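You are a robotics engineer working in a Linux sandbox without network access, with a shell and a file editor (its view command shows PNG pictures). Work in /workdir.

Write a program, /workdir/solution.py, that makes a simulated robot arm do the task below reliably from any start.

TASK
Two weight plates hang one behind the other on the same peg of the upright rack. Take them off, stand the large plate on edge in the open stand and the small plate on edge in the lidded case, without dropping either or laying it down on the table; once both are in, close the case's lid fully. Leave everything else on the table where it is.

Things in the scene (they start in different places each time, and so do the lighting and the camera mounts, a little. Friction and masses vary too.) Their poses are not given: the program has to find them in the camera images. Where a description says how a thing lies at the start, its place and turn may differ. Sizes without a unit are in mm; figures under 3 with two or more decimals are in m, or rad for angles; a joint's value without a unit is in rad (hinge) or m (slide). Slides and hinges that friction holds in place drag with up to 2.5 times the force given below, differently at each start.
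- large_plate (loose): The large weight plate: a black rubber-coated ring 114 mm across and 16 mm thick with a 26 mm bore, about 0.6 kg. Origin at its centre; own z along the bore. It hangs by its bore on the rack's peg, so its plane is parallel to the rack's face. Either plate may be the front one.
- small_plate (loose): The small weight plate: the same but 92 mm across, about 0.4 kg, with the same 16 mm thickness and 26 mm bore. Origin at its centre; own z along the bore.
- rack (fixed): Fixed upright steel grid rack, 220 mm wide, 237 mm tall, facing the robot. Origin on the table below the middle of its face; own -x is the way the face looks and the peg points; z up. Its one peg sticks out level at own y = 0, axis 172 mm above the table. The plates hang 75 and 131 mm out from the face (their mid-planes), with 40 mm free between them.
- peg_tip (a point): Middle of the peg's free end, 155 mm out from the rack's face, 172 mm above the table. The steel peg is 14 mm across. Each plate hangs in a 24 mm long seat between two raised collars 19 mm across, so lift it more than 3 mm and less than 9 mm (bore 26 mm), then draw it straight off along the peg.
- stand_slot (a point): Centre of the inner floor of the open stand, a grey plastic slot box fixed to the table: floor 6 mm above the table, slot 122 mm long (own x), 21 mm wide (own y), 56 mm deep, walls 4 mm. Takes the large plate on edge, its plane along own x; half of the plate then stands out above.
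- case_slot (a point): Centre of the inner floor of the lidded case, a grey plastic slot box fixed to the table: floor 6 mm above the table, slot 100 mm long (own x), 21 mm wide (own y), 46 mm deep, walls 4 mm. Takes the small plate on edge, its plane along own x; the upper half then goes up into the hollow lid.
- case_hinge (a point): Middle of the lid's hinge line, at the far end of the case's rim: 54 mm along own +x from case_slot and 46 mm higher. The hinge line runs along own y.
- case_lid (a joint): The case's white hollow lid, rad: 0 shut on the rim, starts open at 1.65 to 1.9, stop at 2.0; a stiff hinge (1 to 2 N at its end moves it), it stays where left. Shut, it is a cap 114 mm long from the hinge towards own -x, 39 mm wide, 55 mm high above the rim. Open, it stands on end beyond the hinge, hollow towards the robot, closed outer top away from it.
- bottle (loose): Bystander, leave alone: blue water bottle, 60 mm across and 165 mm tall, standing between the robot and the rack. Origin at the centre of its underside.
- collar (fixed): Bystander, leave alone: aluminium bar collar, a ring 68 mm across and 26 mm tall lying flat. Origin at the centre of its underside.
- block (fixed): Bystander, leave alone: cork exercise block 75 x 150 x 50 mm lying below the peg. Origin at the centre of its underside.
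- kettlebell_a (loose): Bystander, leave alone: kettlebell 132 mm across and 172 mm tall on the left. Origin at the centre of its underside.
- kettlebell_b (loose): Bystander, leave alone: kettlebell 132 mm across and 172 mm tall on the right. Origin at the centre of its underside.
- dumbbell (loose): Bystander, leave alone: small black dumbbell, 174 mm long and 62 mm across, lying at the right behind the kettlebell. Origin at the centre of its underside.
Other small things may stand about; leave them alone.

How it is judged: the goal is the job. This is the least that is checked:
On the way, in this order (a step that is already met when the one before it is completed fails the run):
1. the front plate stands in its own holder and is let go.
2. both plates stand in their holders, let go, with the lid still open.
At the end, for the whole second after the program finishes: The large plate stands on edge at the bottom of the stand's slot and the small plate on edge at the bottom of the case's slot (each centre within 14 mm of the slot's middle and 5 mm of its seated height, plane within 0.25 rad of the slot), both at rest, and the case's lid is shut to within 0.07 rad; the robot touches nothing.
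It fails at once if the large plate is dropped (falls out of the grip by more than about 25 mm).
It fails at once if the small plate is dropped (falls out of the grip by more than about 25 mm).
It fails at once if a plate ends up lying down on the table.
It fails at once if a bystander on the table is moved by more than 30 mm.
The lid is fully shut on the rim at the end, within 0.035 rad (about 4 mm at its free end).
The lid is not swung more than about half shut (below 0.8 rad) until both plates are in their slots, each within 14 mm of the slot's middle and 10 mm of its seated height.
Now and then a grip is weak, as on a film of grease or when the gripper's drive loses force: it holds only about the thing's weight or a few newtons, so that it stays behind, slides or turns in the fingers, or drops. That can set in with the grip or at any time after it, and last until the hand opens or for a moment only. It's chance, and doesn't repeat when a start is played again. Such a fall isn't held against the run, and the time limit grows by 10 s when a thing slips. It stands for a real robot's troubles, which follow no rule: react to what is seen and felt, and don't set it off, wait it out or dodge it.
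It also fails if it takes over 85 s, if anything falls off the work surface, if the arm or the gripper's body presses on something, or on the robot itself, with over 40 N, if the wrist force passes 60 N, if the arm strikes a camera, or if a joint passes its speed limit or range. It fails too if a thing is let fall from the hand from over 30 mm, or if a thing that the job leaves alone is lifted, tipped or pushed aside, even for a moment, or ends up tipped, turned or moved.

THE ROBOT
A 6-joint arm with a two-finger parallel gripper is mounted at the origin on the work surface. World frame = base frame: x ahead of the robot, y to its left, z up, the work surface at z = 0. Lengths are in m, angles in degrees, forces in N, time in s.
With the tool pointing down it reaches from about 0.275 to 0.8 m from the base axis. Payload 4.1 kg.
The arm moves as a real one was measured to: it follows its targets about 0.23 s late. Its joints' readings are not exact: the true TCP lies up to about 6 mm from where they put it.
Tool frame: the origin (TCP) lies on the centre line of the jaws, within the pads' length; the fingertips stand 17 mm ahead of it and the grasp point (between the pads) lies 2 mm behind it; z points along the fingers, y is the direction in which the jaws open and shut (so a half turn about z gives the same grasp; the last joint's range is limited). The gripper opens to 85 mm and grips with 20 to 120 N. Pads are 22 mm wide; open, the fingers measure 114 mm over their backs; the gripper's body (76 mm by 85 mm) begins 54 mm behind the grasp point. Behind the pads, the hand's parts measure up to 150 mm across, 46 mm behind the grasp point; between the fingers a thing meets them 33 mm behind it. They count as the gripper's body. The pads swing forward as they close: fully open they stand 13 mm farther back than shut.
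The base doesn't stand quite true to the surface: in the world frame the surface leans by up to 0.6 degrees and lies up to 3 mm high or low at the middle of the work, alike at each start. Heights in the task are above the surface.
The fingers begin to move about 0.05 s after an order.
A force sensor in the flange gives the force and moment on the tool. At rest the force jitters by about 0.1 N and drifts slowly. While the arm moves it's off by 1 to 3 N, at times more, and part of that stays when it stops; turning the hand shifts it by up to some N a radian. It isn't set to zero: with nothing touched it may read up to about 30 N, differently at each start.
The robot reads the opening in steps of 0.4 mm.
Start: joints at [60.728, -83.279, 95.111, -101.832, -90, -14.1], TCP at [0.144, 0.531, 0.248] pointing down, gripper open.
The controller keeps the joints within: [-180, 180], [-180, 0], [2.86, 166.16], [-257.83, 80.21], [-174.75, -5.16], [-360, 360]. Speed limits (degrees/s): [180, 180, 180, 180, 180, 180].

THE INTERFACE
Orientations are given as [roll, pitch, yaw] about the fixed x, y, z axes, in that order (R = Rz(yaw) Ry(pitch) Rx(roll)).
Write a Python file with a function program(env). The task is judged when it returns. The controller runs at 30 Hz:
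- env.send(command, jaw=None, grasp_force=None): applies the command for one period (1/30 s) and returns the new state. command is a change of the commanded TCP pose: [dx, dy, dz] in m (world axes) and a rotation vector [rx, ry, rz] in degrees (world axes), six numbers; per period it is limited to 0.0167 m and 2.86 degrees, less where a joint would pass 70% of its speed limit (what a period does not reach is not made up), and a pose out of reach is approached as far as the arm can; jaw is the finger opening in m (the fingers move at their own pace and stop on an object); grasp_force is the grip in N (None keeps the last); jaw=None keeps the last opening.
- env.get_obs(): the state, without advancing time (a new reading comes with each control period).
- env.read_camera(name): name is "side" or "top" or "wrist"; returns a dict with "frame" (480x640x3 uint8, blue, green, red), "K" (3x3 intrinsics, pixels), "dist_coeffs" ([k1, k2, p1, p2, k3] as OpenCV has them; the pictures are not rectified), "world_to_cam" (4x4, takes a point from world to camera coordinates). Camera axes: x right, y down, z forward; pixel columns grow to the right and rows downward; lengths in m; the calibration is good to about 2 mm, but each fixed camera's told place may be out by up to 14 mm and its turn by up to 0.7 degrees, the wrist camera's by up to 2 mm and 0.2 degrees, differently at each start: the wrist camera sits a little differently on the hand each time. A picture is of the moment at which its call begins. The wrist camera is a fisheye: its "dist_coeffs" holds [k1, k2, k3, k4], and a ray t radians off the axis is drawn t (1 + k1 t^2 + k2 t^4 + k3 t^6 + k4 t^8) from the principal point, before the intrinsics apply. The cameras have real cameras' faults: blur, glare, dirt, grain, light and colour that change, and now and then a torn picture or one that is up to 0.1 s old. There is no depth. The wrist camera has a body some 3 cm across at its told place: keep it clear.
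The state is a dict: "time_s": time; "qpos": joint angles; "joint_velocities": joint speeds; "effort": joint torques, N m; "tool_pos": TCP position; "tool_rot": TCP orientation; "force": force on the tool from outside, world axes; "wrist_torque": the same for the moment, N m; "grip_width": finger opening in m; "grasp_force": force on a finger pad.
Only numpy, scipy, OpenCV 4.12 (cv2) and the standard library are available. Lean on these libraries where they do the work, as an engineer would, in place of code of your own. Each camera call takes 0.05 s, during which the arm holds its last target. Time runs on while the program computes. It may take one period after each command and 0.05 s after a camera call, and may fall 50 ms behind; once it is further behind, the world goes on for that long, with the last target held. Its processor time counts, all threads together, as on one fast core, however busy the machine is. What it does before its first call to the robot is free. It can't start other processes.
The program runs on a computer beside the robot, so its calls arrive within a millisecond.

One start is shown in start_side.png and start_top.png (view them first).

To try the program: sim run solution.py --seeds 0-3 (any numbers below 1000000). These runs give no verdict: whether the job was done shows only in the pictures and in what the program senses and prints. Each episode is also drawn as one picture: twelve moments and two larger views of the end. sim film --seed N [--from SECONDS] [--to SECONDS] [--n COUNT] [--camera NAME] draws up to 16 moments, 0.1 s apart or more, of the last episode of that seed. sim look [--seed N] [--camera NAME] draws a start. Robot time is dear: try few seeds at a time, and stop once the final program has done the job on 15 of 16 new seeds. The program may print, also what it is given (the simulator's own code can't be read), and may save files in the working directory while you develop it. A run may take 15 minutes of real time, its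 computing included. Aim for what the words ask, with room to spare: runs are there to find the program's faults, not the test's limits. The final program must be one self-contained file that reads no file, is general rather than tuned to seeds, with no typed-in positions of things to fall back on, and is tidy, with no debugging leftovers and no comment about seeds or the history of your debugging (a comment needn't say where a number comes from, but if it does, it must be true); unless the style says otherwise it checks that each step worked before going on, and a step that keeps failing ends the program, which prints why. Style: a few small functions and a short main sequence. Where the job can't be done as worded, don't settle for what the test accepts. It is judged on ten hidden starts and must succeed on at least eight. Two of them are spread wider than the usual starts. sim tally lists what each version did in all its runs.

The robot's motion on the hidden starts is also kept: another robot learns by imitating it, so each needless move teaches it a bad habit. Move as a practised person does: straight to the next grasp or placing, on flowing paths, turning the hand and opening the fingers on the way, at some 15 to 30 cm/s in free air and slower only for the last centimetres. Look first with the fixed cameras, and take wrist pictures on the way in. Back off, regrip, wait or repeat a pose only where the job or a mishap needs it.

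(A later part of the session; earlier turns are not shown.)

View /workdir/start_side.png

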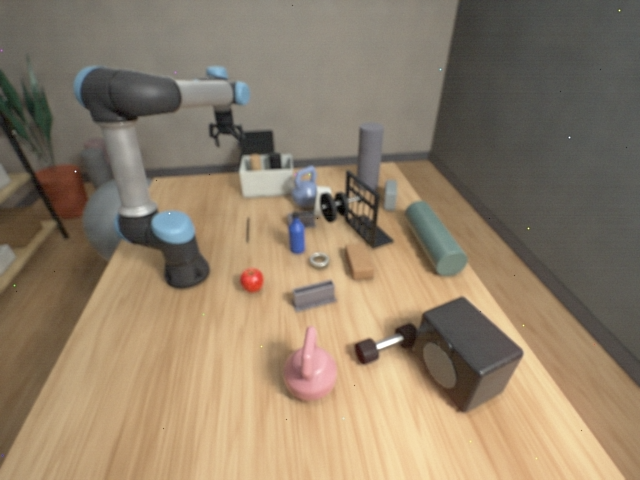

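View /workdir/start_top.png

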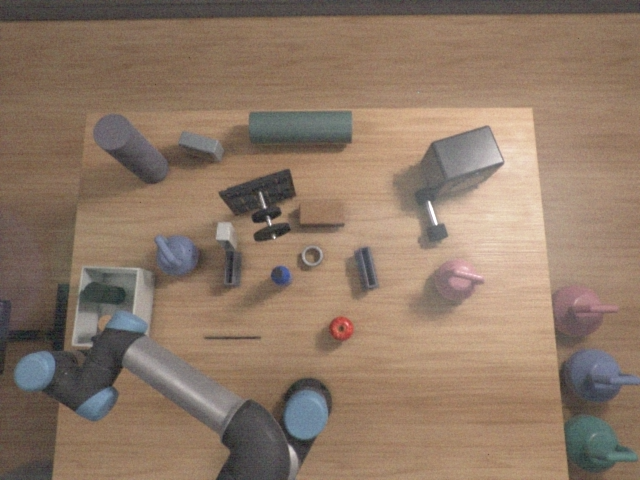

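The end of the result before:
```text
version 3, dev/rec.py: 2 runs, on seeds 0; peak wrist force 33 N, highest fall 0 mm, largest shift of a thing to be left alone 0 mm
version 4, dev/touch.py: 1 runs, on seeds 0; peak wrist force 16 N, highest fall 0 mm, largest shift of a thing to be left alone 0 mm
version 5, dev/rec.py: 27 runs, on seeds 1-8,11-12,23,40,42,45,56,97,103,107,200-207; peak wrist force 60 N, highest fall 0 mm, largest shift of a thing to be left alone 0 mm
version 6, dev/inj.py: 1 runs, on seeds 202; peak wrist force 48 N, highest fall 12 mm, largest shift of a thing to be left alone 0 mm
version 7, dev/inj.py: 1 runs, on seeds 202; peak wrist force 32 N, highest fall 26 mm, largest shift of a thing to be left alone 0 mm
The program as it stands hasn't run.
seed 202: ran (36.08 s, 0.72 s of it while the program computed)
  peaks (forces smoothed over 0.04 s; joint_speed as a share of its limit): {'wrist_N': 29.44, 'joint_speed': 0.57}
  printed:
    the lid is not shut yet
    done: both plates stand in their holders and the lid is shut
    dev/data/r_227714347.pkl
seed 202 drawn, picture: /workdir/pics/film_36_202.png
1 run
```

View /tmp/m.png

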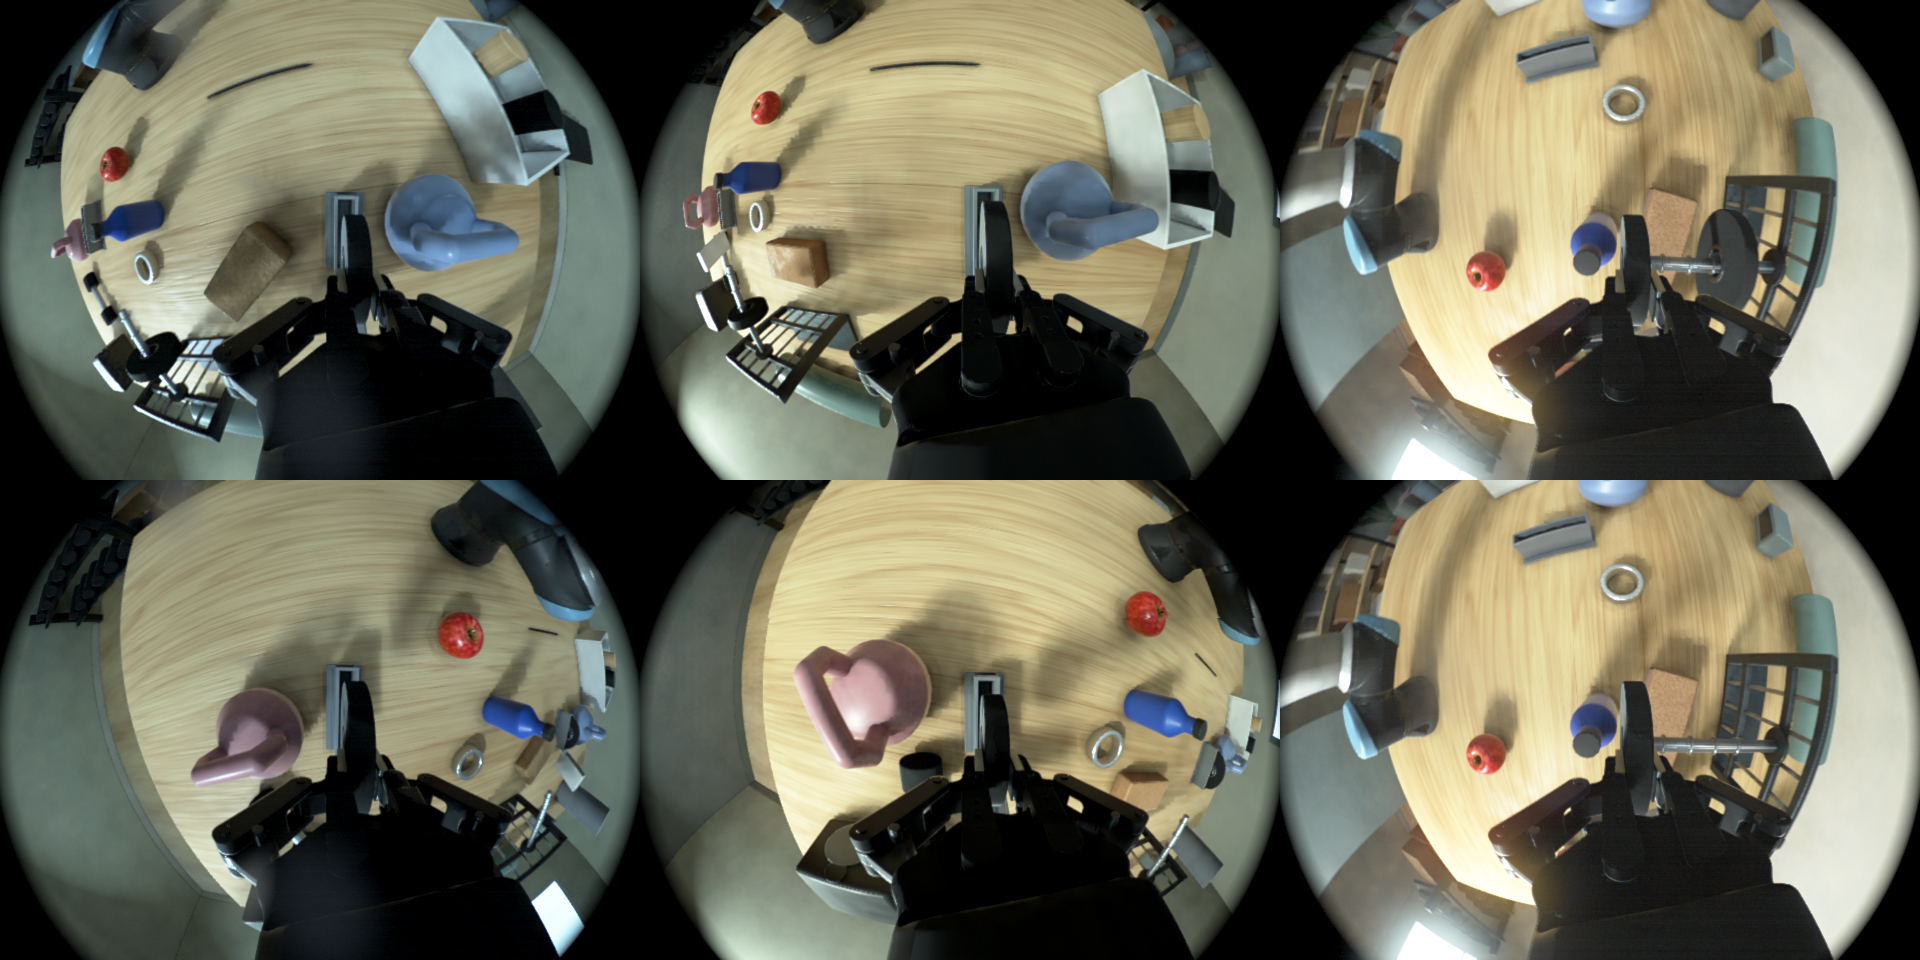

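```bash
cd /workdir && cat -n solution.py | sed -n 1,420p
```

```bash
cd /workdir && cat -n solution.py | sed -n 420,800p; awk 'length>120' solution.py; sim tally | tail -20
```

```text
     1	"""Take two weight plates off a peg, stand each in its holder and shut the case's lid.
     2	
     3	The fixed cameras find the rack and the holders. The wrist camera refines their poses on the way
     4	in, and that of the plate in the hand, by fitting the outlines of their known shapes.
     5	A pose is (x, y, z, yaw) in m and rad. The hand's frame is the tool frame with z pointing up.
     6	"""
     7	import copy
     8	from collections import deque
     9	from itertools import product
    10	
    11	import cv2
    12	import numpy as np
    13	from scipy.ndimage import map_coordinates
    14	from scipy.spatial.distance import cdist, mahalanobis
    15	from scipy.spatial.transform import Rotation
    16	
    17	cv2.setNumThreads(1)
    18	
    19	MM = 1e-3
    20	UP = np.array([0.0, 0.0, 1.0, 0.0])
    21	TURN = np.array([0.0, 0.0, 0.0, 1.0])
    22	
    23	RADIUS = {"large": 57 * MM, "small": 46 * MM}
    24	WEIGHT = {"large": 5.9, "small": 3.9}
    25	SLOT_LENGTH = {"large": 122 * MM, "small": 100 * MM}
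    26	SLOT_DEPTH = {"large": 56 * MM, "small": 46 * MM}
    27	ORDERS = [("large", "small"), ("small", "large")]
    28	FLOOR = 6 * MM                      # a slot's floor above the table
    29	SEATS = (131 * MM, 75 * MM)         # front and rear plate, out from the rack's face
    30	PEG_LENGTH, PEG_HEIGHT = 155 * MM, 172 * MM
    31	PEG_PLAY = 6 * MM                   # a hanging plate's centre lies this far below the peg's axis
    32	HINGE = np.array([54, 0, 52]) * MM  # from the table below the case's slot
    33	LID_LENGTH, LID_HEIGHT = 114 * MM, 55 * MM
    34	LID_ANGLES, LID_STOP = np.linspace(1.62, 1.92, 13), 2.02
    35	CLUTTER_TOP = 0.2                   # clears the peg, lid, bottle and kettlebells
    36	OVER_RACK = 0.285                   # TCP height at which the fingers clear the rack and its plates
    37	
    38	FINGERTIP = 17 * MM                 # ahead of the TCP
    39	WRIST, REACH = 0.256, 0.79          # the wrist's distance from the TCP, and at most from the base axis
    40	GRIP_HEIGHT = 37 * MM               # TCP above a plate's centre: the fingertips clear the peg's collars
    41	JAW_OPEN = 36 * MM                  # fits between the two plates
    42	GRIP, FIRM_GRIP = 30, 80            # N
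    43	FAST, NEAR, DRAW, SLOW, CREEP = 0.25, 0.07, 0.055, 0.02, 0.012   # m/s
    44	TURN_RATE = np.radians(70)
    45	TRIES = 4
    46	EDGE_NOISE = 0.8                    # pixels
    47	
    48	
    49	class Failure(Exception):
    50	    """A step that cannot be completed."""
    51	
    52	
    53	# ---------------------------------------------------------------- shapes
    54	
    55	def place(points, pose):
    56	    """Points of a thing's own frame, in the frame in which its pose is given."""
    57	    c, s = np.cos(pose[3]), np.sin(pose[3])
    58	    return np.asarray(points) @ np.array([[c, s, 0], [-s, c, 0], [0, 0, 1]]) + pose[:3]
    59	
    60	
    61	def seen_from(pose, point):
    62	    """Points, or a pose's position, in a thing's own frame."""
    63	    return place(point[..., :3] - pose[:3], -pose[3] * TURN)
    64	
    65	
    66	def offset(pose, x=0.0, y=0.0, z=0.0, yaw=0.0):
    67	    """A pose shifted along its own axes, then turned."""
    68	    return np.append(place([x, y, z], pose), pose[3] + yaw)
    69	
    70	
    71	def at_height(pose, z):
    72	    return pose + (z - pose[2]) * UP
    73	
    74	
    75	def box(xs, ys, zs):
    76	    """Corners of a box, or a grid of points, given in mm."""
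    77	    return np.array(list(product(xs, ys, zs))) * MM
    78	
    79	
    80	def plate_shape(size):
    81	    """A plate on edge about its centre, bore along x. In pictures it looks 0.7 mm smaller all round."""
    82	    a = np.linspace(0, 2 * np.pi, 60, endpoint=False)
    83	    rim = (RADIUS[size] - 0.7 * MM) * np.c_[0 * a, np.cos(a), np.sin(a)]
    84	    return np.vstack([rim - [7.3 * MM, 0, 0], rim + [7.3 * MM, 0, 0]])
    85	
    86	
    87	def hanging_plates(order):
    88	    return [plate_shape(size) + [-seat, 0, PEG_HEIGHT - PEG_PLAY] for size, seat in zip(order, SEATS)]
    89	
    90	
    91	def rack_shape(order):
    92	    """The plates, the grid and the foot behind it."""
    93	    return hanging_plates(order) + [box((0, 12), (-110, 110), (0, 237)), box((0, 80), (-110, 110), (0, 8))]
    94	
    95	
    96	def holder_shape(size):
    97	    """The slot box and the flange it stands on."""
    98	    x, top = SLOT_LENGTH[size] / MM / 2 + 4, (FLOOR + SLOT_DEPTH[size]) / MM
    99	    return [box((-x, x), (-14.5, 14.5), (0, top)), box((-x - 4, x + 4), (-27.5, 27.5), (0, 6))]
   100	
   101	
   102	def on_lid(along, above, angle):
   103	    """A point of the lid, given along it from the hinge and above its rim, in the case's frame."""
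   104	    c, s = np.cos(angle), np.sin(angle)
   105	    return HINGE + along * np.array([-c, 0, s]) + above * np.array([s, 0, c])
   106	
   107	
   108	def lid_shape(angle):
   109	    return np.array([on_lid(u, w, angle) + [0, y, 0]
   110	                     for u, y, w in product((0, LID_LENGTH), (-19.5 * MM, 19.5 * MM), (0, LID_HEIGHT))])
   111	
   112	
   113	def gripper_shape(opening):
   114	    """Fingers and linkage in the hand's frame."""
   115	    y = opening / MM / 2
   116	    fingers = [box((-12, 12), (side * y, side * (y + 16)), (-18, 40)) for side in (-1, 1)]
   117	    return fingers + [box((-20, 20), (-75, 75), (30, 110))]
   118	
   119	
   120	# ---------------------------------------------------------------- pictures
   121	
   122	class View:
   123	    """One picture as two maps: `wood`, in which grey and black things are dark, and `white`."""
   124	
   125	    def __init__(self, shot, fisheye):
   126	        blue, green, red = cv2.split(cv2.GaussianBlur(shot["frame"].astype(np.float32), (0, 0), 0.7))
   127	        vivid_blue = np.maximum(blue - np.maximum(green, red) - 18, 0)   # the bottle is not grey
   128	        self.wood = (red + green) / 2 - 0.75 * blue + 2 * vivid_blue
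   129	        self.white = np.minimum(blue, np.minimum(green, red))
   130	        self.K, self.dist = np.array(shot["K"], float), np.array(shot["dist_coeffs"], float)
   131	        self.to_cam, self.fisheye = np.array(shot["world_to_cam"], float), fisheye
   132	
   133	    def in_camera(self, points):
   134	        return points @ self.to_cam[:3, :3].T + self.to_cam[:3, 3]
   135	
   136	    def rays(self, points):
   137	        """Undistorted image coordinates, in which straight edges stay straight."""
   138	        p = self.in_camera(points)
   139	        return p[:, :2] / np.maximum(p[:, 2:], 1e-3)
   140	
   141	    def pixels(self, points):
   142	        project = cv2.fisheye.projectPoints if self.fisheye else cv2.projectPoints
   143	        p = self.in_camera(points).reshape(-1, 1, 3)
   144	        return project(p, np.zeros(3), np.zeros(3), self.K, self.dist)[0].reshape(-1, 2)
   145	
   146	
   147	def sample(image, pixels):
   148	    return map_coordinates(image, pixels.T[::-1], order=1, mode="nearest").T
   149	
   150	
   151	def match(view, solids, pose, reach, white=False):
   152	    """Best correlation of a dark, or white, silhouette within reach of a pose: (score, shifted pose)."""
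   153	    mid = place(np.vstack(solids).mean(0), pose)
   154	    probe = view.pixels(mid + 0.01 * np.array([[0, 0, 0], [1, 0, 0], [0, 1, 0]]))
   155	    px_per_m = (probe[1:] - probe[0]).T / 0.01
   156	    shapes = [view.pixels(place(s, pose)) for s in solids]
   157	    low = np.floor(np.vstack(shapes).min(0)).astype(int) - 6
   158	    size = np.ceil(np.vstack(shapes).max(0)).astype(int) + 6 - low
   159	    pad = np.ceil(np.abs(px_per_m).max(1) * reach).astype(int)
   160	    a, b = np.maximum(low - pad, 0), np.minimum(low + size + pad, view.wood.shape[::-1])
   161	    if np.any(b - a < size):
   162	        return 0.0, pose
   163	    inside = np.zeros(size[::-1], np.uint8)
   164	    for shape in shapes:
   165	        hull = cv2.convexHull(np.round((shape - low) * 16).astype(np.int32))
   166	        cv2.fillConvexPoly(inside, hull, 255, cv2.LINE_8, 4)
   167	    near = cv2.dilate(inside, np.ones((9, 9), np.uint8))
   168	    image, sign = (view.white, 1) if white else (view.wood, -1)
   169	    template = cv2.GaussianBlur(sign * inside.astype(np.float32), (0, 0), 0.8)
   170	    scores = cv2.matchTemplate(image[a[1]:b[1], a[0]:b[0]], template, cv2.TM_CCOEFF_NORMED, mask=near)
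   171	    _, score, _, at = cv2.minMaxLoc(np.nan_to_num(scores, posinf=0, neginf=0))
   172	    return score, pose + np.r_[np.linalg.solve(px_per_m, a + at - low), 0, 0]
   173	
   174	
   175	def search(view, solids, poses, reach):
   176	    return max((match(view, solids, pose, reach) for pose in poses), key=lambda m: m[0])
   177	
   178	
   179	def search_near(view, solids, pose, reach=0.02, turn=3):
   180	    return search(view, solids, [pose + a * TURN for a in np.radians(turn * np.arange(-2, 3))], reach)
   181	
   182	
   183	def search_table(view, solids, xs, ys, most_turned):
   184	    """The best pose in each 0.2 m tile of the table, best first."""
   185	    yaws = np.radians(np.arange(-most_turned, most_turned + 1, 10))
   186	    found = [search(view, solids, [np.array([x, y, 0, a]) for a in yaws], 0.1) for x, y in product(xs, ys)]
   187	    return [pose for _, pose in sorted(found, key=lambda m: -m[0])]
   188	
   189	
   190	def contrast(view, pose, inner, outer):
   191	    """How much lighter some points of a thing look than others, from -1 to 1."""
   192	    a, b = (np.median(sample(view.white, view.pixels(place(p, pose)))) for p in (inner, outer))
   193	    return float(np.clip((a - b) / 30, -1, 1))
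   194	
   195	
   196	def rate_holder(top, side, size, pose):
   197	    """Score a place as a holder: its silhouette, a slot darker than the rim, a white lid or none."""
   198	    score, pose = search_near(top, holder_shape(size), pose)
   199	    xs, rim = range(-30, 31, 10), [(FLOOR + SLOT_DEPTH[size]) / MM]
   200	    slot = contrast(top, pose, box(xs, (-13, 13), rim), box(xs, (-3, 0, 3), rim))
   201	    around = np.vstack([box((92, 102, 112), (-55, 55), [158]), box([165], (-20, 0, 20), [158])])
   202	    lid = 0.1 * contrast(top, pose, box((92, 102, 112), (-8, 0, 8), [158]), around)
   203	    lid += 0.3 * (match(side, [lid_shape(1.78)], pose, 0.04, white=True)[0] - 0.5)
   204	    return score + 0.08 * slot - 0.1 * pose[3] ** 2 + (lid if size == "small" else -max(lid, 0)), pose
   205	
   206	
   207	def find_things(top, side):
   208	    """Worst score, plate order, rack pose and holder poses, searched for within the arm's reach."""
   209	    rough = search_table(top, rack_shape(ORDERS[0]), (0.6, 0.8), (-0.2, 0.0, 0.2), 60)[0]
   210	    (score, rack), order = max(((search_near(top, rack_shape(o), rough), o) for o in ORDERS),
   211	                               key=lambda m: m[0][0])
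   212	    spots = search_table(top, holder_shape("large"), (0.36, 0.56), np.linspace(-0.4, 0.4, 5), 40)[:7]
   213	    stands, cases = ([rate_holder(top, side, size, pose) for pose in spots] for size in ("large", "small"))
   214	    pairs = [(s, c) for s, c in product(stands, cases) if np.linalg.norm(s[1][:2] - c[1][:2]) > 0.1]
   215	    stand, case = max(pairs, key=lambda p: p[0][0] + p[1][0])
   216	    return min(score, stand[0], case[0]), order, rack, {"large": stand[1], "small": case[1]}
   217	
   218	
   219	def covers(view, solid, rays, margin):
   220	    """Which rays pass through a convex solid, grown by a margin in pixels."""
   221	    corners = view.rays(solid)
   222	    hull = corners[cv2.convexHull(corners.astype(np.float32), returnPoints=False).ravel()]
   223	    edges = np.roll(hull, -1, axis=0) - hull
   224	    outward = np.c_[edges[:, 1], -edges[:, 0]] / np.linalg.norm(edges, axis=1, keepdims=True)
   225	    return np.max(rays @ outward.T - np.sum(hull * outward, axis=1), axis=1) < margin / view.K[0, 0]
   226	
   227	
   228	def outline(view, solids, pose, hiders):
   229	    """Points on a thing's visible outline (own frame), their outward image normals, the share visible."""
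   230	    points, ahead = [], []
   231	    for solid in solids:
   232	        hull = cv2.convexHull(view.rays(place(solid, pose)).astype(np.float32), returnPoints=False)
   233	        loop = solid[hull.ravel()]
   234	        for a, b in zip(loop, np.roll(loop, -1, axis=0)):
   235	            length = np.linalg.norm(b - a)
   236	            n = max(1, round(length / (4 * MM)))
   237	            points.append(a + np.outer((np.arange(n) + 0.5) / n, b - a))
   238	            ahead.append(points[-1] + (b - a) / length * MM)
   239	    points, ahead = np.vstack(points), np.vstack(ahead)
   240	    rays = view.rays(place(points, pose))
   241	    outer = ~np.any([covers(view, place(s, pose), rays, -0.05) for s in solids], axis=0)
   242	    seen = outer & (np.linalg.norm(rays, axis=1) < 1.5)
   243	    for hider in hiders:
   244	        seen &= ~covers(view, hider, rays, 4)
   245	    if seen.sum() < 15:
   246	        return None, None, 0.0
   247	    along = view.pixels(place(ahead[seen], pose)) - view.pixels(place(points[seen], pose))
   248	    normals = np.c_[along[:, 1], -along[:, 0]] / np.linalg.norm(along, axis=1, keepdims=True)
   249	    return points[seen], normals, seen.sum() / outer.sum()
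   250	
   251	
   252	def edge_offsets(view, pixels, normals, reach):
   253	    """Distance along each normal to the steepest step from dark to wood, and the step's weight."""
   254	    steps = np.arange(-reach - 1, reach + 1.01, 0.5)
   255	    profile = sample(view.wood, pixels[:, None] + normals[:, None] * steps[:, None])
   256	    slope = profile[:, 2:] - profile[:, :-2]
   257	    peak = np.argmax(slope[:, 1:-1], axis=1) + 1
   258	    before, top, after = (slope[np.arange(len(peak)), peak + k] for k in (-1, 0, 1))
   259	    shift = 0.5 * (after - before) / np.maximum(2 * top - before - after, 1e-6)
   260	    weight = np.clip(top / (0.6 * max(np.percentile(top, 75), 5)), 0, 1)
   261	    weight[(top < np.maximum(before, after)) | (weight < 0.25)] = 0
   262	    return steps[peak + 1] + 0.5 * np.clip(shift, -1, 1), weight
   263	
   264	
   265	def fit_outline(view, solids, start, prior, cov, hiders):
   266	    """Robust fit of an outline under a Gaussian prior: (state, covariance, share of edges that agree).
   267	
   268	    The state is the pose and, fifth, the pixels by which blur and exposure widen the outline.
   269	    """
   270	    state, belief = start, np.linalg.inv(cov)
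   271	    for reach in (5, 3, 2):
   272	        pose = state[:4]
   273	        points, normals, visible = outline(view, solids, pose, hiders)
   274	        if not visible:
   275	            return prior, cov, 0.0
   276	        pixels = view.pixels(place(points, pose))
   277	        found, weight = edge_offsets(view, pixels + state[4] * normals, normals, reach)
   278	        slopes = [np.sum((view.pixels(place(points, pose + d)) - pixels) * normals, axis=1) / 1e-4
   279	                  for d in 1e-4 * np.eye(4)]
   280	        design = np.c_[np.transpose(slopes), np.ones(len(points))]
   281	        step = np.zeros(5)
   282	        for scale in (reach, reach / 2, 0.6, 0.5):
   283	            trust = weight / (1 + ((found - design @ step) / scale) ** 2) / EDGE_NOISE ** 2
   284	            information = design.T @ (design * trust[:, None]) + belief
   285	            step = np.linalg.solve(information, design.T @ (found * trust) + belief @ (prior - state))
   286	        state = state + step
   287	    agree = (np.abs(found - design @ step) < 0.8) & (weight > 0)
   288	    return state, np.linalg.inv(information), agree.mean()
   289	
   290	
   291	def lid_opening(view, case):
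   292	    """The widest angle of the open lid that the edges along its outline leave likely."""
   293	    votes = []
   294	    for angle in LID_ANGLES:
   295	        points, normals, _ = outline(view, [lid_shape(angle)], case, [])
   296	        pixels = view.pixels(place(points, case))
   297	        step = sample(view.white, pixels - normals) - sample(view.white, pixels + normals)
   298	        votes.append(np.clip(step, -40, 40)[points[:, 2] > 0.12].mean())
   299	    return min(LID_ANGLES[np.array(votes) >= max(votes) - 3][-1] + 0.05, LID_ANGLES[-1])
   300	
   301	
   302	def spread(x, y, z, yaw, widening):
   303	    """Covariance of a state from standard deviations in mm, degrees and pixels."""
   304	    return np.diag([x * MM, y * MM, z * MM, np.radians(yaw), widening]) ** 2
   305	
   306	
   307	class Track:
   308	    """A thing's pose, refined picture by picture."""
   309	    ROUGH = spread(20, 20, 5, 5, 0.4)
   310	
   311	    def __init__(self, solids, pose, cov=ROUGH):
   312	        self.solids, self.state, self.cov = solids, np.append(pose, 0.0), cov
   313	        self.hits = self.misses = 0   # pictures that agreed, and those since that did not
   314	        self.hand = None              # the hand's pose at the last one that agreed
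   315	
   316	    @property
   317	    def pose(self):
   318	        return self.state[:4]
   319	
   320	    def refit(self, view, hiders, drift, least=0.55, gate=np.inf):
   321	        """Follow the outline from the present estimate; True if the picture agreed.
   322	
   323	        A picture that makes the thing jump by more than `gate` standard deviations is taken to be torn.
   324	        """
   325	        state, cov, agree = fit_outline(view, self.solids, self.state, self.state, self.cov + drift, hiders)
   326	        good = agree > least and mahalanobis(state, self.state, np.linalg.inv(self.cov + drift)) < gate
   327	        if good:
   328	            self.state, self.cov = state, cov
   329	        return good
   330	
   331	    def update(self, view, hiders, hand):
   332	        """Refit, or search if lost. Older pictures count less the more the hand has moved since."""
   333	        visible = outline(view, self.solids, self.pose, hiders)[2]
   334	        if visible < 0.3:
   335	            return
   336	        if self.hits:
   337	            moved = hand - self.hand
   338	            shift = 0.4 + 10 * np.linalg.norm(moved[:3]) + 4 * abs(moved[3])
   339	            if self.refit(view, hiders, spread(shift, shift, shift / 2, shift / 8, 0.25), gate=4.5):
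   340	                self.hits, self.misses, self.hand = self.hits + 1, 0, hand
   341	                return
   342	            self.misses += 1
   343	        if visible > 0.45 and (self.hits < 3 or self.misses > 2):
   344	            score, start = search_near(view, self.solids, self.pose, 0.03, 5)
   345	            doubt = self.ROUGH if self.hits < 3 else self.cov + spread(10, 10, 1.5, 1, 0.4)
   346	            state, cov, agree = fit_outline(view, self.solids, np.append(start, 0), self.state, doubt, hiders)
   347	            if score > 0.45 and agree > 0.65:
   348	                self.state, self.cov, self.hits, self.misses, self.hand = state, cov, 1, 0, hand
   349	
   350	    def near(self, hand):
   351	        """Whether it is close enough for a useful wrist picture."""
   352	        return np.linalg.norm((place(np.vstack(self.solids).mean(0), self.pose) - hand[:3])[:2]) < 0.25
   353	
   354	    def sure(self, hand):
   355	        """Whether it was seen repeatedly, and last from close to where the hand is now."""
   356	        return self.hits >= 2 and np.linalg.norm((hand - self.hand)[:3]) < 0.04
   357	
   358	
   359	class Scene:
   360	    """What the cameras have told about the rack, the holders, the lid and the plates."""
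   361	
   362	    def __init__(self, arm):
   363	        self.arm = arm
   364	        for _ in range(TRIES):
   365	            top, side = (View(arm.env.read_camera(name), fisheye=False) for name in ("top", "side"))
   366	            score, self.order, rack, holders = find_things(top, side)
   367	            if score > 0.6:
   368	                break
   369	        else:
   370	            raise Failure("the fixed cameras do not show the rack and both holders")
   371	        self.rack = Track(hanging_plates(self.order), rack)
   372	        self.holders = {size: Track(holder_shape(size), pose) for size, pose in holders.items()}
   373	        self.lid_angle = lid_opening(top, holders["small"])
   374	        self.gripped_at = self.first_seen_at = None
   375	        self.held = None    # track of the plate in the hand, in the hand's frame
   376	        self.mount = np.array(arm.env.read_camera("wrist")["world_to_cam"]) @ arm.hand_to_world()
   377	        self.last_look = -np.inf
   378	
   379	    def look(self, *tracks):
   380	        """Take a wrist picture and update the held plate and the given tracks."""
   381	        view = View(self.arm.env.read_camera("wrist"), fisheye=True)
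   382	        self.last_look = self.arm.time
   383	        to_world = np.linalg.inv(view.to_cam) @ self.mount
   384	        hand = np.append(to_world[:3, 3], self.arm.pose[3])
   385	        in_hand = gripper_shape(self.arm.opening)
   386	        if self.held:
   387	            dark = [(place(solid, track.pose) - to_world[:3, 3]) @ to_world[:3, :3]
   388	                    for track in self.holders.values() if track.near(hand) for solid in track.solids]
   389	            self.follow_held(view, in_hand + dark)
   390	            in_hand = in_hand + [place(self.held.solids[0], self.held.pose)]
   391	        hiders = [solid @ to_world[:3, :3].T + to_world[:3, 3] for solid in in_hand]
   392	        case = self.holders["small"]
   393	        lid = place(np.vstack([lid_shape(a) for a in LID_ANGLES[[0, -1]]]), case.pose)
   394	        for track in tracks:
   395	            before, new = track.pose, not track.hits
   396	            track.update(view, hiders + [lid] * (track is case), hand)
   397	            if track is self.rack and not track.hits:
   398	                self.try_other_order(view, hiders, hand)
   399	            if new and track.hits:
   400	                self.share_correction(track.pose - before)
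   401	
   402	    def glance(self, *tracks):
   403	        """A watcher for moves, which looks about four times a second."""
   404	        def watch():
   405	            if self.arm.time - self.last_look > 0.24:
   406	                near = [track for track in tracks if track.near(self.arm.pose)]
   407	                if near or self.held:
   408	                    self.look(*near)
   409	        return watch
   410	
   411	    def hold(self, size, below):
   412	        """Start following a plate just gripped, its centre this far below the TCP."""
   413	        self.held = Track([plate_shape(size)], np.array([0, 0, -below, np.pi / 2]), spread(1, 3, 0.5, 0.3, 0.5))
   414	        self.gripped_at, self.first_seen_at = -below, None
   415	        self.look()
   416	
   417	    def follow_held(self, view, hiders):
   418	        """Refit the held plate. It can slide along the pads but not across them."""
   419	        view = copy.copy(view)
   420	        view.to_cam = self.mount
```

```text
   420	        view.to_cam = self.mount
   421	        drift = 0 if self.first_seen_at is None else spread(1.5, 0.05, 8, 0.03, 0.03)
   422	        if not self.held.refit(view, hiders, drift, least=0.65):
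   423	            self.held.cov = self.held.cov + spread(0, 0.3, 0, 0.1, 0.1)
   424	        elif self.first_seen_at is None:
   425	            self.first_seen_at = self.held.pose[2]
   426	
   427	    def slip(self):
   428	        """How far the plate is seen to have slid down in the fingers."""
   429	        return 0.0 if self.first_seen_at is None else self.first_seen_at - self.held.pose[2]
   430	
   431	    def held_centre(self):
   432	        """The plate's centre in the hand. Pictures give its height poorly, so only a clear slip counts."""
   433	        return np.append(self.held.pose[:2], self.gripped_at - max(0.0, self.slip() - 1.5 * MM))
   434	
   435	    def holder(self, size):
   436	        """A holder's pose. Its height is seen poorly from above, so it is averaged with the rack's."""
   437	        pose = self.holders[size].pose
   438	        return at_height(pose, (pose[2] + self.rack.pose[2]) / 2)
   439	
   440	    def peg(self):
   441	        return place(box(range(-155, 0, 10), [0], [PEG_HEIGHT / MM]), self.rack.pose)
   442	
   443	    def try_other_order(self, view, hiders, hand):
   444	        """The plates' outlines did not fit: take them to hang the other way round if that does."""
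   445	        self.rack.solids = hanging_plates(self.order[::-1])
   446	        self.rack.update(view, hiders, hand)
   447	        if self.rack.hits:
   448	            self.order = self.order[::-1]
   449	        self.rack.solids = hanging_plates(self.order)
   450	
   451	    def share_correction(self, correction):
   452	        """The top camera's error is much the same for all things not yet seen from the wrist."""
   453	        for track in (self.rack, *self.holders.values()):
   454	            if not track.hits:
   455	                track.state[:2] += correction[:2]
   456	
   457	
   458	# ---------------------------------------------------------------- motion
   459	
   460	def attitude(yaw, lean=0.0, roll=0.0):
   461	    return Rotation.from_euler("xyz", [roll, lean, yaw])
   462	
   463	
   464	class Arm:
   465	    """Moves the hand after a lead point, averaged over 0.3 s so that successive moves flow together."""
   466	    TICK = 1 / 60
   467	
   468	    def __init__(self, env):
   469	        self.env, self.state = env, env.get_obs()
   470	        self.jaw, self.grip, self.tilt = None, GRIP, (0.0, 0.0)
   471	        self.command = np.r_[self.state["tool_pos"], np.radians(self.state["tool_rot"][2]), 0, 0]
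   472	        self.trail = deque([self.command] * 18, maxlen=18)   # pose, lean and roll of the lead point
   473	        self.clock, self.zero, self.steady_pinch = None, np.zeros(3), 0.0
   474	
   475	    @property
   476	    def time(self):
   477	        return self.state["time_s"]
   478	
   479	    @property
   480	    def opening(self):
   481	        return self.state["grip_width"]
   482	
   483	    @property
   484	    def pose(self):
   485	        return np.append(self.state["tool_pos"], np.radians(self.state["tool_rot"][2] + 60) % (2 * np.pi) - np.pi / 3)
   486	
   487	    @property
   488	    def lead(self):
   489	        return self.trail[-1][:4]
   490	
   491	    @property
   492	    def force(self):
   493	        """Force on the tool since the last tare, world axes; the sensor's offset turns with the hand."""
   494	        return self.state["force"] - self.hand_to_world()[:3, :3] @ self.zero
   495	
   496	    def tare(self):
   497	        self.zero = self.hand_to_world()[:3, :3].T @ self.state["force"]
   498	
   499	    def hand_to_world(self):
   500	        matrix = np.eye(4)
   501	        matrix[:3, :3] = Rotation.from_euler("xyz", self.state["tool_rot"], degrees=True).as_matrix() * [1, -1, -1]
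   502	        matrix[:3, 3] = self.state["tool_pos"]
   503	        return matrix
   504	
   505	    def step(self, goal, speed):
   506	        """One control period towards a goal; time spent on pictures is made up. True once the lead is there."""
   507	        now = self.env.get_obs()["time_s"]
   508	        ticks = 2 if self.clock is None else int(np.clip(round((now - self.clock) / self.TICK), 2, 6))
   509	        self.clock = now
   510	        for _ in range(ticks):
   511	            gap = goal - self.trail[-1]
   512	            turning = np.linalg.norm(gap[3:]) / TURN_RATE
   513	            left = max(np.linalg.norm(gap[:3]) / speed, turning, self.TICK)
   514	            shares = np.repeat([self.TICK / left, self.TICK / max(turning, 0.5 * left, self.TICK)], 3)
   515	            self.trail.append(self.trail[-1] + gap * shares)
   516	        change = np.mean(self.trail, axis=0) - self.command
   517	        shift, spin = np.linalg.norm(change[:3]), np.degrees(np.linalg.norm(change[3:]))
   518	        last_joint = spin + np.degrees(shift / np.linalg.norm(self.command[:2]))
   519	        change /= max(1, shift / (13 * MM), spin / 2.8, last_joint / 4.0)   # within the controller's limits
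   520	        turn = attitude(*(self.command + change)[3:]) * attitude(*self.command[3:]).inv()
   521	        self.command = self.command + change
   522	        self.state = self.env.send(np.r_[change[:3], turn.as_rotvec(degrees=True)], self.jaw, self.grip)
   523	        return left <= self.TICK
   524	
   525	    def go(self, goal, speed, watch=None, within=None):
   526	        """Head for a pose, or a function giving one. False if the watcher called a halt.
   527	
   528	        Returns when the lead point is there, or, given `within`, when the hand itself is that close.
   529	        """
   530	        patience = 45
   531	        while True:
   532	            pose = goal() if callable(goal) else goal
   533	            there = self.step(np.r_[pose, self.tilt], speed)
   534	            if watch and watch():
   535	                self.halt()
   536	                return False
   537	            patience -= there
   538	            if there and (within is None or patience < 0 or np.linalg.norm((self.pose - pose)[:3]) < within):
   539	                return True
   540	
   541	    def halt(self):
   542	        """Call the target back to where the hand is."""
   543	        self.trail.extend([np.r_[self.state["tool_pos"], self.command[3:]]] * self.trail.maxlen)
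   544	        self.step(self.trail[-1], SLOW)
   545	
   546	    def set_jaw(self, opening):
   547	        """Move the fingers, and wait until they are there or have stopped on something."""
   548	        self.jaw, widths = opening, deque(maxlen=5)
   549	        for _ in range(45):
   550	            self.step(self.trail[-1], SLOW)
   551	            widths.append(self.opening)
   552	            if abs(self.opening - opening) < 4 * MM or len(widths) == 5 and np.ptp(widths) < 0.3 * MM:
   553	                return
   554	
   555	    def pinch_changed(self):
   556	        """The force on the pads stays very steady as long as nothing moves between them."""
   557	        return abs(self.state["grasp_force"] - self.steady_pinch) > 0.8
   558	
   559	    def empty(self):
   560	        return self.opening < 6 * MM
   561	
   562	    def feels(self, limit):
   563	        """A watcher that halts a move when the force passes a limit."""
   564	        return lambda: np.linalg.norm(self.force) > limit
   565	
   566	
   567	def either(*watchers):
   568	    return lambda: any(watch() for watch in watchers)
   569	
   570	
   571	# ---------------------------------------------------------------- the job
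   572	
   573	def home_in(arm, scene, track, goal, name):
   574	    """Come to a pose just above a thing, its place confirmed by wrist pictures taken on the way."""
   575	    for aside in (-0.05, 0.05, None):
   576	        arm.go(goal, 0.15, scene.glance(track), within=15 * MM)
   577	        for _ in range(3):
   578	            if not track.sure(arm.pose):
   579	                scene.look(track)
   580	                arm.go(goal, NEAR, within=10 * MM)
   581	        if track.hits >= 2:
   582	            return
   583	        if aside:
   584	            print(f"the {name} is hard to see: looking from another place")
   585	            raised = at_height(arm.lead, OVER_RACK + 0.02)
   586	            arm.go(raised, 0.15, scene.glance(track))
   587	            arm.go(offset(raised, -0.03, aside), 0.15, scene.glance(track), within=10 * MM)
   588	            arm.go(lambda: at_height(goal(), raised[2]), 0.15, scene.glance(track))
   589	    raise Failure(f"the wrist camera cannot make out the {name}")
   590	
   591	
   592	def cross_to(arm, goal, watch=None):
   593	    """Swing the empty hand over the rack's height to a pose."""
   594	    start = arm.lead
   595	    arm.go(lambda: at_height(0.7 * start + 0.3 * goal(), OVER_RACK), FAST, watch)
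   596	    arm.go(goal, FAST, watch)
   597	
   598	
   599	def reach_plate(arm, scene, seat):
   600	    """Bring the open fingers down on either side of a hanging plate's top."""
   601	    rack, arm.jaw, arm.tilt = scene.rack, JAW_OPEN, (0.0, 0.0)
   602	
   603	    def grasp(height=0.0):
   604	        return offset(rack.pose, -seat, 0, PEG_HEIGHT - PEG_PLAY + GRIP_HEIGHT + height, np.pi / 2)
   605	
   606	    def hover():
   607	        return grasp(RADIUS["large"] + FINGERTIP - GRIP_HEIGHT + (8 if rack.hits else 22) * MM)
   608	
   609	    unseen = [track for track in (rack, *scene.holders.values()) if not track.hits]
   610	    cross_to(arm, lambda: at_height(grasp(), OVER_RACK), scene.glance(*unseen))
   611	    for _ in range(TRIES):
   612	        home_in(arm, scene, rack, hover, "hanging plate")
   613	        arm.tare()
   614	        if arm.go(grasp, NEAR, either(arm.feels(10), scene.glance(rack)), within=1.5 * MM):
   615	            return grasp()
   616	    raise Failure("the fingers cannot get round the hanging plate")
   617	
   618	
   619	def grip_and_lift(arm, scene, size, lift):
   620	    """Close on the plate and lift it clear of the collars. True if it is seen and felt to come along."""
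   621	    arm.tare()
   622	    arm.grip = GRIP
   623	    arm.set_jaw(0.0)
   624	    if abs(arm.opening - 16 * MM) > 4 * MM:
   625	        return False
   626	    scene.hold(size, arm.pose[2] - (scene.rack.pose[2] + PEG_HEIGHT - PEG_PLAY))
   627	    if not arm.go(arm.lead + lift * UP, NEAR, arm.feels(30), within=1 * MM):
   628	        return False
   629	    scene.look()
   630	    return scene.slip() < 1.8 * MM and -arm.force[2] > 0.5 * WEIGHT[size]
   631	
   632	
   633	def take_plate(arm, scene, seat):
   634	    """Fetch a plate from the peg and return its size. If it slips, take hold of it afresh."""
   635	    grasp = reach_plate(arm, scene, seat)
   636	    size, tip = scene.order[SEATS.index(seat)], PEG_LENGTH - seat
   637	
   638	    def behind_last_collar():
   639	        return seen_from(grasp, arm.pose)[1] < tip - 19 * MM
   640	
   641	    def slipping():
   642	        return behind_last_collar() and (arm.pinch_changed() or scene.slip() > 2.5 * MM)
   643	
   644	    def safe_to_let_go():
   645	        return behind_last_collar() and np.linalg.norm(arm.force[:2]) < 4
   646	
   647	    for lift in [PEG_PLAY] + [PEG_PLAY - MM] * TRIES:   # after a slip it may hang higher, on a collar
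   648	        if grip_and_lift(arm, scene, size, lift):
   649	            arm.tare()
   650	            arm.steady_pinch = arm.state["grasp_force"]
   651	            free = at_height(offset(grasp, y=tip + 21 * MM), arm.lead[2])
   652	            if arm.go(free, DRAW, either(arm.feels(8), scene.glance(), slipping)):
   653	                scene.rack.solids = scene.rack.solids[1:]
   654	                return size
   655	        print(f"the {size} plate did not come along: taking hold again")
   656	        arm.go(at_height(grasp, arm.lead[2]), SLOW, either(safe_to_let_go, arm.feels(40)), within=1 * MM)
   657	        arm.set_jaw(JAW_OPEN)
   658	        scene.held = None
   659	        arm.go(at_height(arm.lead, grasp[2]), NEAR, within=1.5 * MM)
   660	    raise Failure(f"the {size} plate does not come off the peg")
   661	
   662	
   663	def lost(arm, scene):
   664	    """Squeeze harder if the plate is seen or felt to move in the fingers. True if it has gone."""
   665	    if arm.grip < FIRM_GRIP and (arm.pinch_changed() or scene.slip() > 4 * MM):
   666	        print("the plate is slipping: gripping harder")
   667	        arm.grip = FIRM_GRIP
   668	    return arm.empty()
   669	
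   670	
   671	def roomiest(scene, tilts, path):
   672	    """The first tilt (lean, roll) that keeps the hand clear of the rack and in easy reach, or else the best."""
   673	    rack = np.vstack([place(box([0], range(-110, 111, 10), range(117, 238, 10)), scene.rack.pose), scene.peg()])
   674	    hand = np.vstack([box((-11, 11), (-8, 8), (-17, 0)), box((-13, 13), (-25, 0, 25), (10, 25)),
   675	                      box((-20, 20), range(-65, 66, 26), (45, 60, 75, 90)),
   676	                      box(range(-38, 39, 19), range(-42, 43, 21), (56, 75, 95, 115, 135))])
   677	    room = []
   678	    for tilt in np.radians(tilts):
   679	        poses = path(tilt)
   680	        swept = np.vstack([attitude(pose[3], *tilt).apply(hand) + pose[:3] for pose in poses])
   681	        wrist = attitude(poses[0][3], *tilt).apply([0, 0, WRIST]) + poses[0][:3]
   682	        room.append(min(cdist(swept, rack).min(), REACH - np.linalg.norm(wrist[:2])))
   683	        if room[-1] > 22 * MM:
   684	            break
   685	    return np.radians(tilts[np.argmax(room)])
   686	
   687	
   688	def over_floor(scene, size, tilt, height, aside=0.0):
   689	    """Hand pose that puts the held plate's lower edge this far above its slot's floor.
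   690	
   691	    Where the peg overhangs the slot, the plate is led round its tip, on the robot's side.
   692	    """
   693	    holder, berth = scene.holder(size), RADIUS[size] + 19 * MM
   694	    z = FLOOR + RADIUS[size] + height
   695	    half_chord = np.sqrt(max(0.0, berth ** 2 - min(0.0, z - PEG_HEIGHT) ** 2))
   696	    peg = seen_from(holder, scene.peg())
   697	    along = np.min(peg[np.abs(peg[:, 1]) < 27 * MM, 0] - half_chord, initial=0.0) if half_chord else 0.0
   698	    centre = offset(holder, along, aside, z, np.pi)
   699	    return offset(centre, *-attitude(0, *tilt).apply(scene.held_centre()))
   700	
   701	
   702	def carry_plate(arm, scene, size):
   703	    """Take the plate up over the clutter, turning it on the way, and down to just above its slot."""
   704	    track, depth = scene.holders[size], SLOT_DEPTH[size]
   705	
   706	    def above(height):
   707	        return over_floor(scene, size, arm.tilt, height)
   708	
   709	    watch = either(lambda: lost(arm, scene), scene.glance(track))
   710	    high = CLUTTER_TOP + RADIUS[size] + GRIP_HEIGHT
   711	    tilt = roomiest(scene, [(0, 0), (10, 0), (20, 0)],
   712	                    lambda tilt: [over_floor(scene, size, tilt, h) for h in (0, depth / 2, depth)])
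   713	    if not arm.go(at_height(arm.lead, high) + 0.15 * TURN, FAST, watch):
   714	        return False
   715	    arm.tilt = tilt
   716	    if not (arm.go(lambda: at_height(above(0.1), high), FAST, watch)
   717	            and arm.go(lambda: above(depth + 0.05), 0.2, watch)):
   718	        return False
   719	    home_in(arm, scene, track, lambda: above(depth + 10 * MM), f"{size} plate's holder")
   720	    return not lost(arm, scene)
   721	
   722	
   723	def lower_plate(arm, scene, size):
   724	    """Lower the plate by feel to the slot's floor; if it is stopped early, try a little aside. False if lost.
   725	
   726	    A plate that stops twice at the same depth inside the slot is on the floor: it has slid in the fingers.
   727	    """
   728	    depth, last_gap = SLOT_DEPTH[size], np.inf
   729	    for aside in np.array([0, 2, -2, 4, -4]) * MM:
   730	        def above(height):
   731	            return over_floor(scene, size, arm.tilt, height, aside)
   732	
   733	        arm.go(lambda: above(depth + 8 * MM), NEAR, scene.glance(scene.holders[size]), within=8 * MM)
   734	        arm.tare()
   735	        entered = arm.go(above(depth - 10 * MM), SLOW, either(arm.feels(8), lambda: lost(arm, scene)))
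   736	        wary = aside or arm.grip == FIRM_GRIP
   737	        if entered and arm.go(above(12 * MM), SLOW if wary else DRAW, either(arm.empty, arm.feels(10))):
   738	            arm.go(above(-8 * MM), CREEP, either(arm.empty, lambda: arm.force[2] > 5), within=2 * MM)
   739	        if arm.empty():
   740	            return False
   741	        gap = arm.pose[2] - above(0)[2]
   742	        if gap < 20 * MM or gap < depth - 12 * MM and abs(gap - last_gap) < 5 * MM:
   743	            return True
   744	        print(f"the {size} plate was stopped {gap / MM:.0f} mm above the slot's floor")
   745	        last_gap = gap
   746	    raise Failure(f"the {size} plate does not go into its slot")
   747	
   748	
   749	def feel_for_plate(arm, scene, size):
   750	    """After a plate has fallen from the hand: True if it fell into its slot and can be felt standing there."""
   751	    scene.held.state[0], scene.first_seen_at = 0.0, None
   752	    seated = over_floor(scene, size, arm.tilt, 0)
   753	    if np.linalg.norm((arm.pose - seated)[:2]) > 30 * MM:
   754	        return False
   755	    arm.grip = GRIP
   756	    arm.set_jaw(JAW_OPEN)
   757	    arm.go(at_height(seated, min(arm.lead[2], seated[2] + 50 * MM)), NEAR, within=10 * MM)
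   758	    arm.tare()
   759	    if not arm.go(seated + 10 * MM * UP, SLOW, arm.feels(8), within=3 * MM):
   760	        return False
   761	    arm.set_jaw(0.0)
   762	    return not arm.empty()
   763	
   764	
   765	def stand_plate(arm, scene, size):
   766	    """Put the held plate in its holder, let go and rise clear."""
   767	    if not (carry_plate(arm, scene, size) and lower_plate(arm, scene, size) or feel_for_plate(arm, scene, size)):
   768	        raise Failure(f"the {size} plate fell out of the hand and is not in its slot")
   769	    arm.set_jaw(30 * MM)
   770	    scene.held = None
   771	    arm.go(at_height(arm.lead, CLUTTER_TOP + FINGERTIP), FAST)
   772	
   773	
   774	def lid_push(case, angle, tilt):
   775	    """Hand poses that take the closed fingertips' near edge from behind the open lid round to shut."""
   776	    edge = attitude(np.pi, *tilt).apply([11 * MM, 0, -FINGERTIP]) - [0, 0, 7 * MM * abs(np.sin(tilt[1]))]
   777	    behind = on_lid(LID_LENGTH, LID_HEIGHT, angle) + [(6 + 16 * np.tan(tilt[0])) * MM, 0, -14 * MM]
   778	    arc = [on_lid(96 * MM, LID_HEIGHT, a) for a in np.linspace(1.5, 0, 11)]
   779	    return [offset(case, *(point - edge), np.pi) for point in [behind] + arc]
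   780	
   781	
   782	def lid_tilt(scene, angle):
   783	    tilts = sorted(product((0, 15, 30), (0, -15, 15, -30, 30)), key=np.linalg.norm)
   784	    return roomiest(scene, tilts, lambda tilt: lid_push(scene.holder("small"), angle, tilt)[::3])
   785	
   786	
   787	def swing_lid(arm, scene, behind, arc):
   788	    """Bring the closed fingers down behind the lid and push it over. False if they meet resistance."""
   789	    if np.linalg.norm((arm.lead - scene.holder("small"))[:2]) > 0.2:
   790	        cross_to(arm, lambda: at_height(behind, OVER_RACK - 0.015))
   791	    else:
   792	        arm.go(at_height(behind, CLUTTER_TOP + FINGERTIP), FAST)
   793	    arm.jaw, arm.grip = 0.0, GRIP
   794	    arm.go(behind + 40 * MM * UP, 0.18)
   795	    arm.tare()
   796	    speeds = np.linspace(0.17, 0.06, len(arc))
   797	    return (arm.go(behind, DRAW, arm.feels(7), within=8 * MM)
   798	            and all(arm.go(pose, speed, arm.feels(20)) for pose, speed in zip(arc, speeds)))
   799	
   800	
version 1, dev/grab.py: 2 runs, on seeds 0-1; peak wrist force 0 N, highest fall 0 mm, largest shift of a thing to be left alone 0 mm
version 2, dev/explore.py: 1 runs, on seeds 0; peak wrist force 1 N, highest fall 0 mm, largest shift of a thing to be left alone 0 mm
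version 3, dev/rec.py: 2 runs, on seeds 0; peak wrist force 33 N, highest fall 0 mm, largest shift of a thing to be left alone 0 mm
version 4, dev/touch.py: 1 runs, on seeds 0; peak wrist force 16 N, highest fall 0 mm, largest shift of a thing to be left alone 0 mm
version 5, dev/rec.py: 27 runs, on seeds 1-8,11-12,23,40,42,45,56,97,103,107,200-207; peak wrist force 60 N, highest fall 0 mm, largest shift of a thing to be left alone 0 mm
version 6, dev/inj.py: 1 runs, on seeds 202; peak wrist force 48 N, highest fall 12 mm, largest shift of a thing to be left alone 0 mm
version 7, dev/inj.py: 1 runs, on seeds 202; peak wrist force 32 N, highest fall 26 mm, largest shift of a thing to be left alone 0 mm
version 8, dev/inj.py: 1 runs, on seeds 202; peak wrist force 29 N, highest fall 0 mm, largest shift of a thing to be left alone 0 mm
The program as it stands hasn't run.
```

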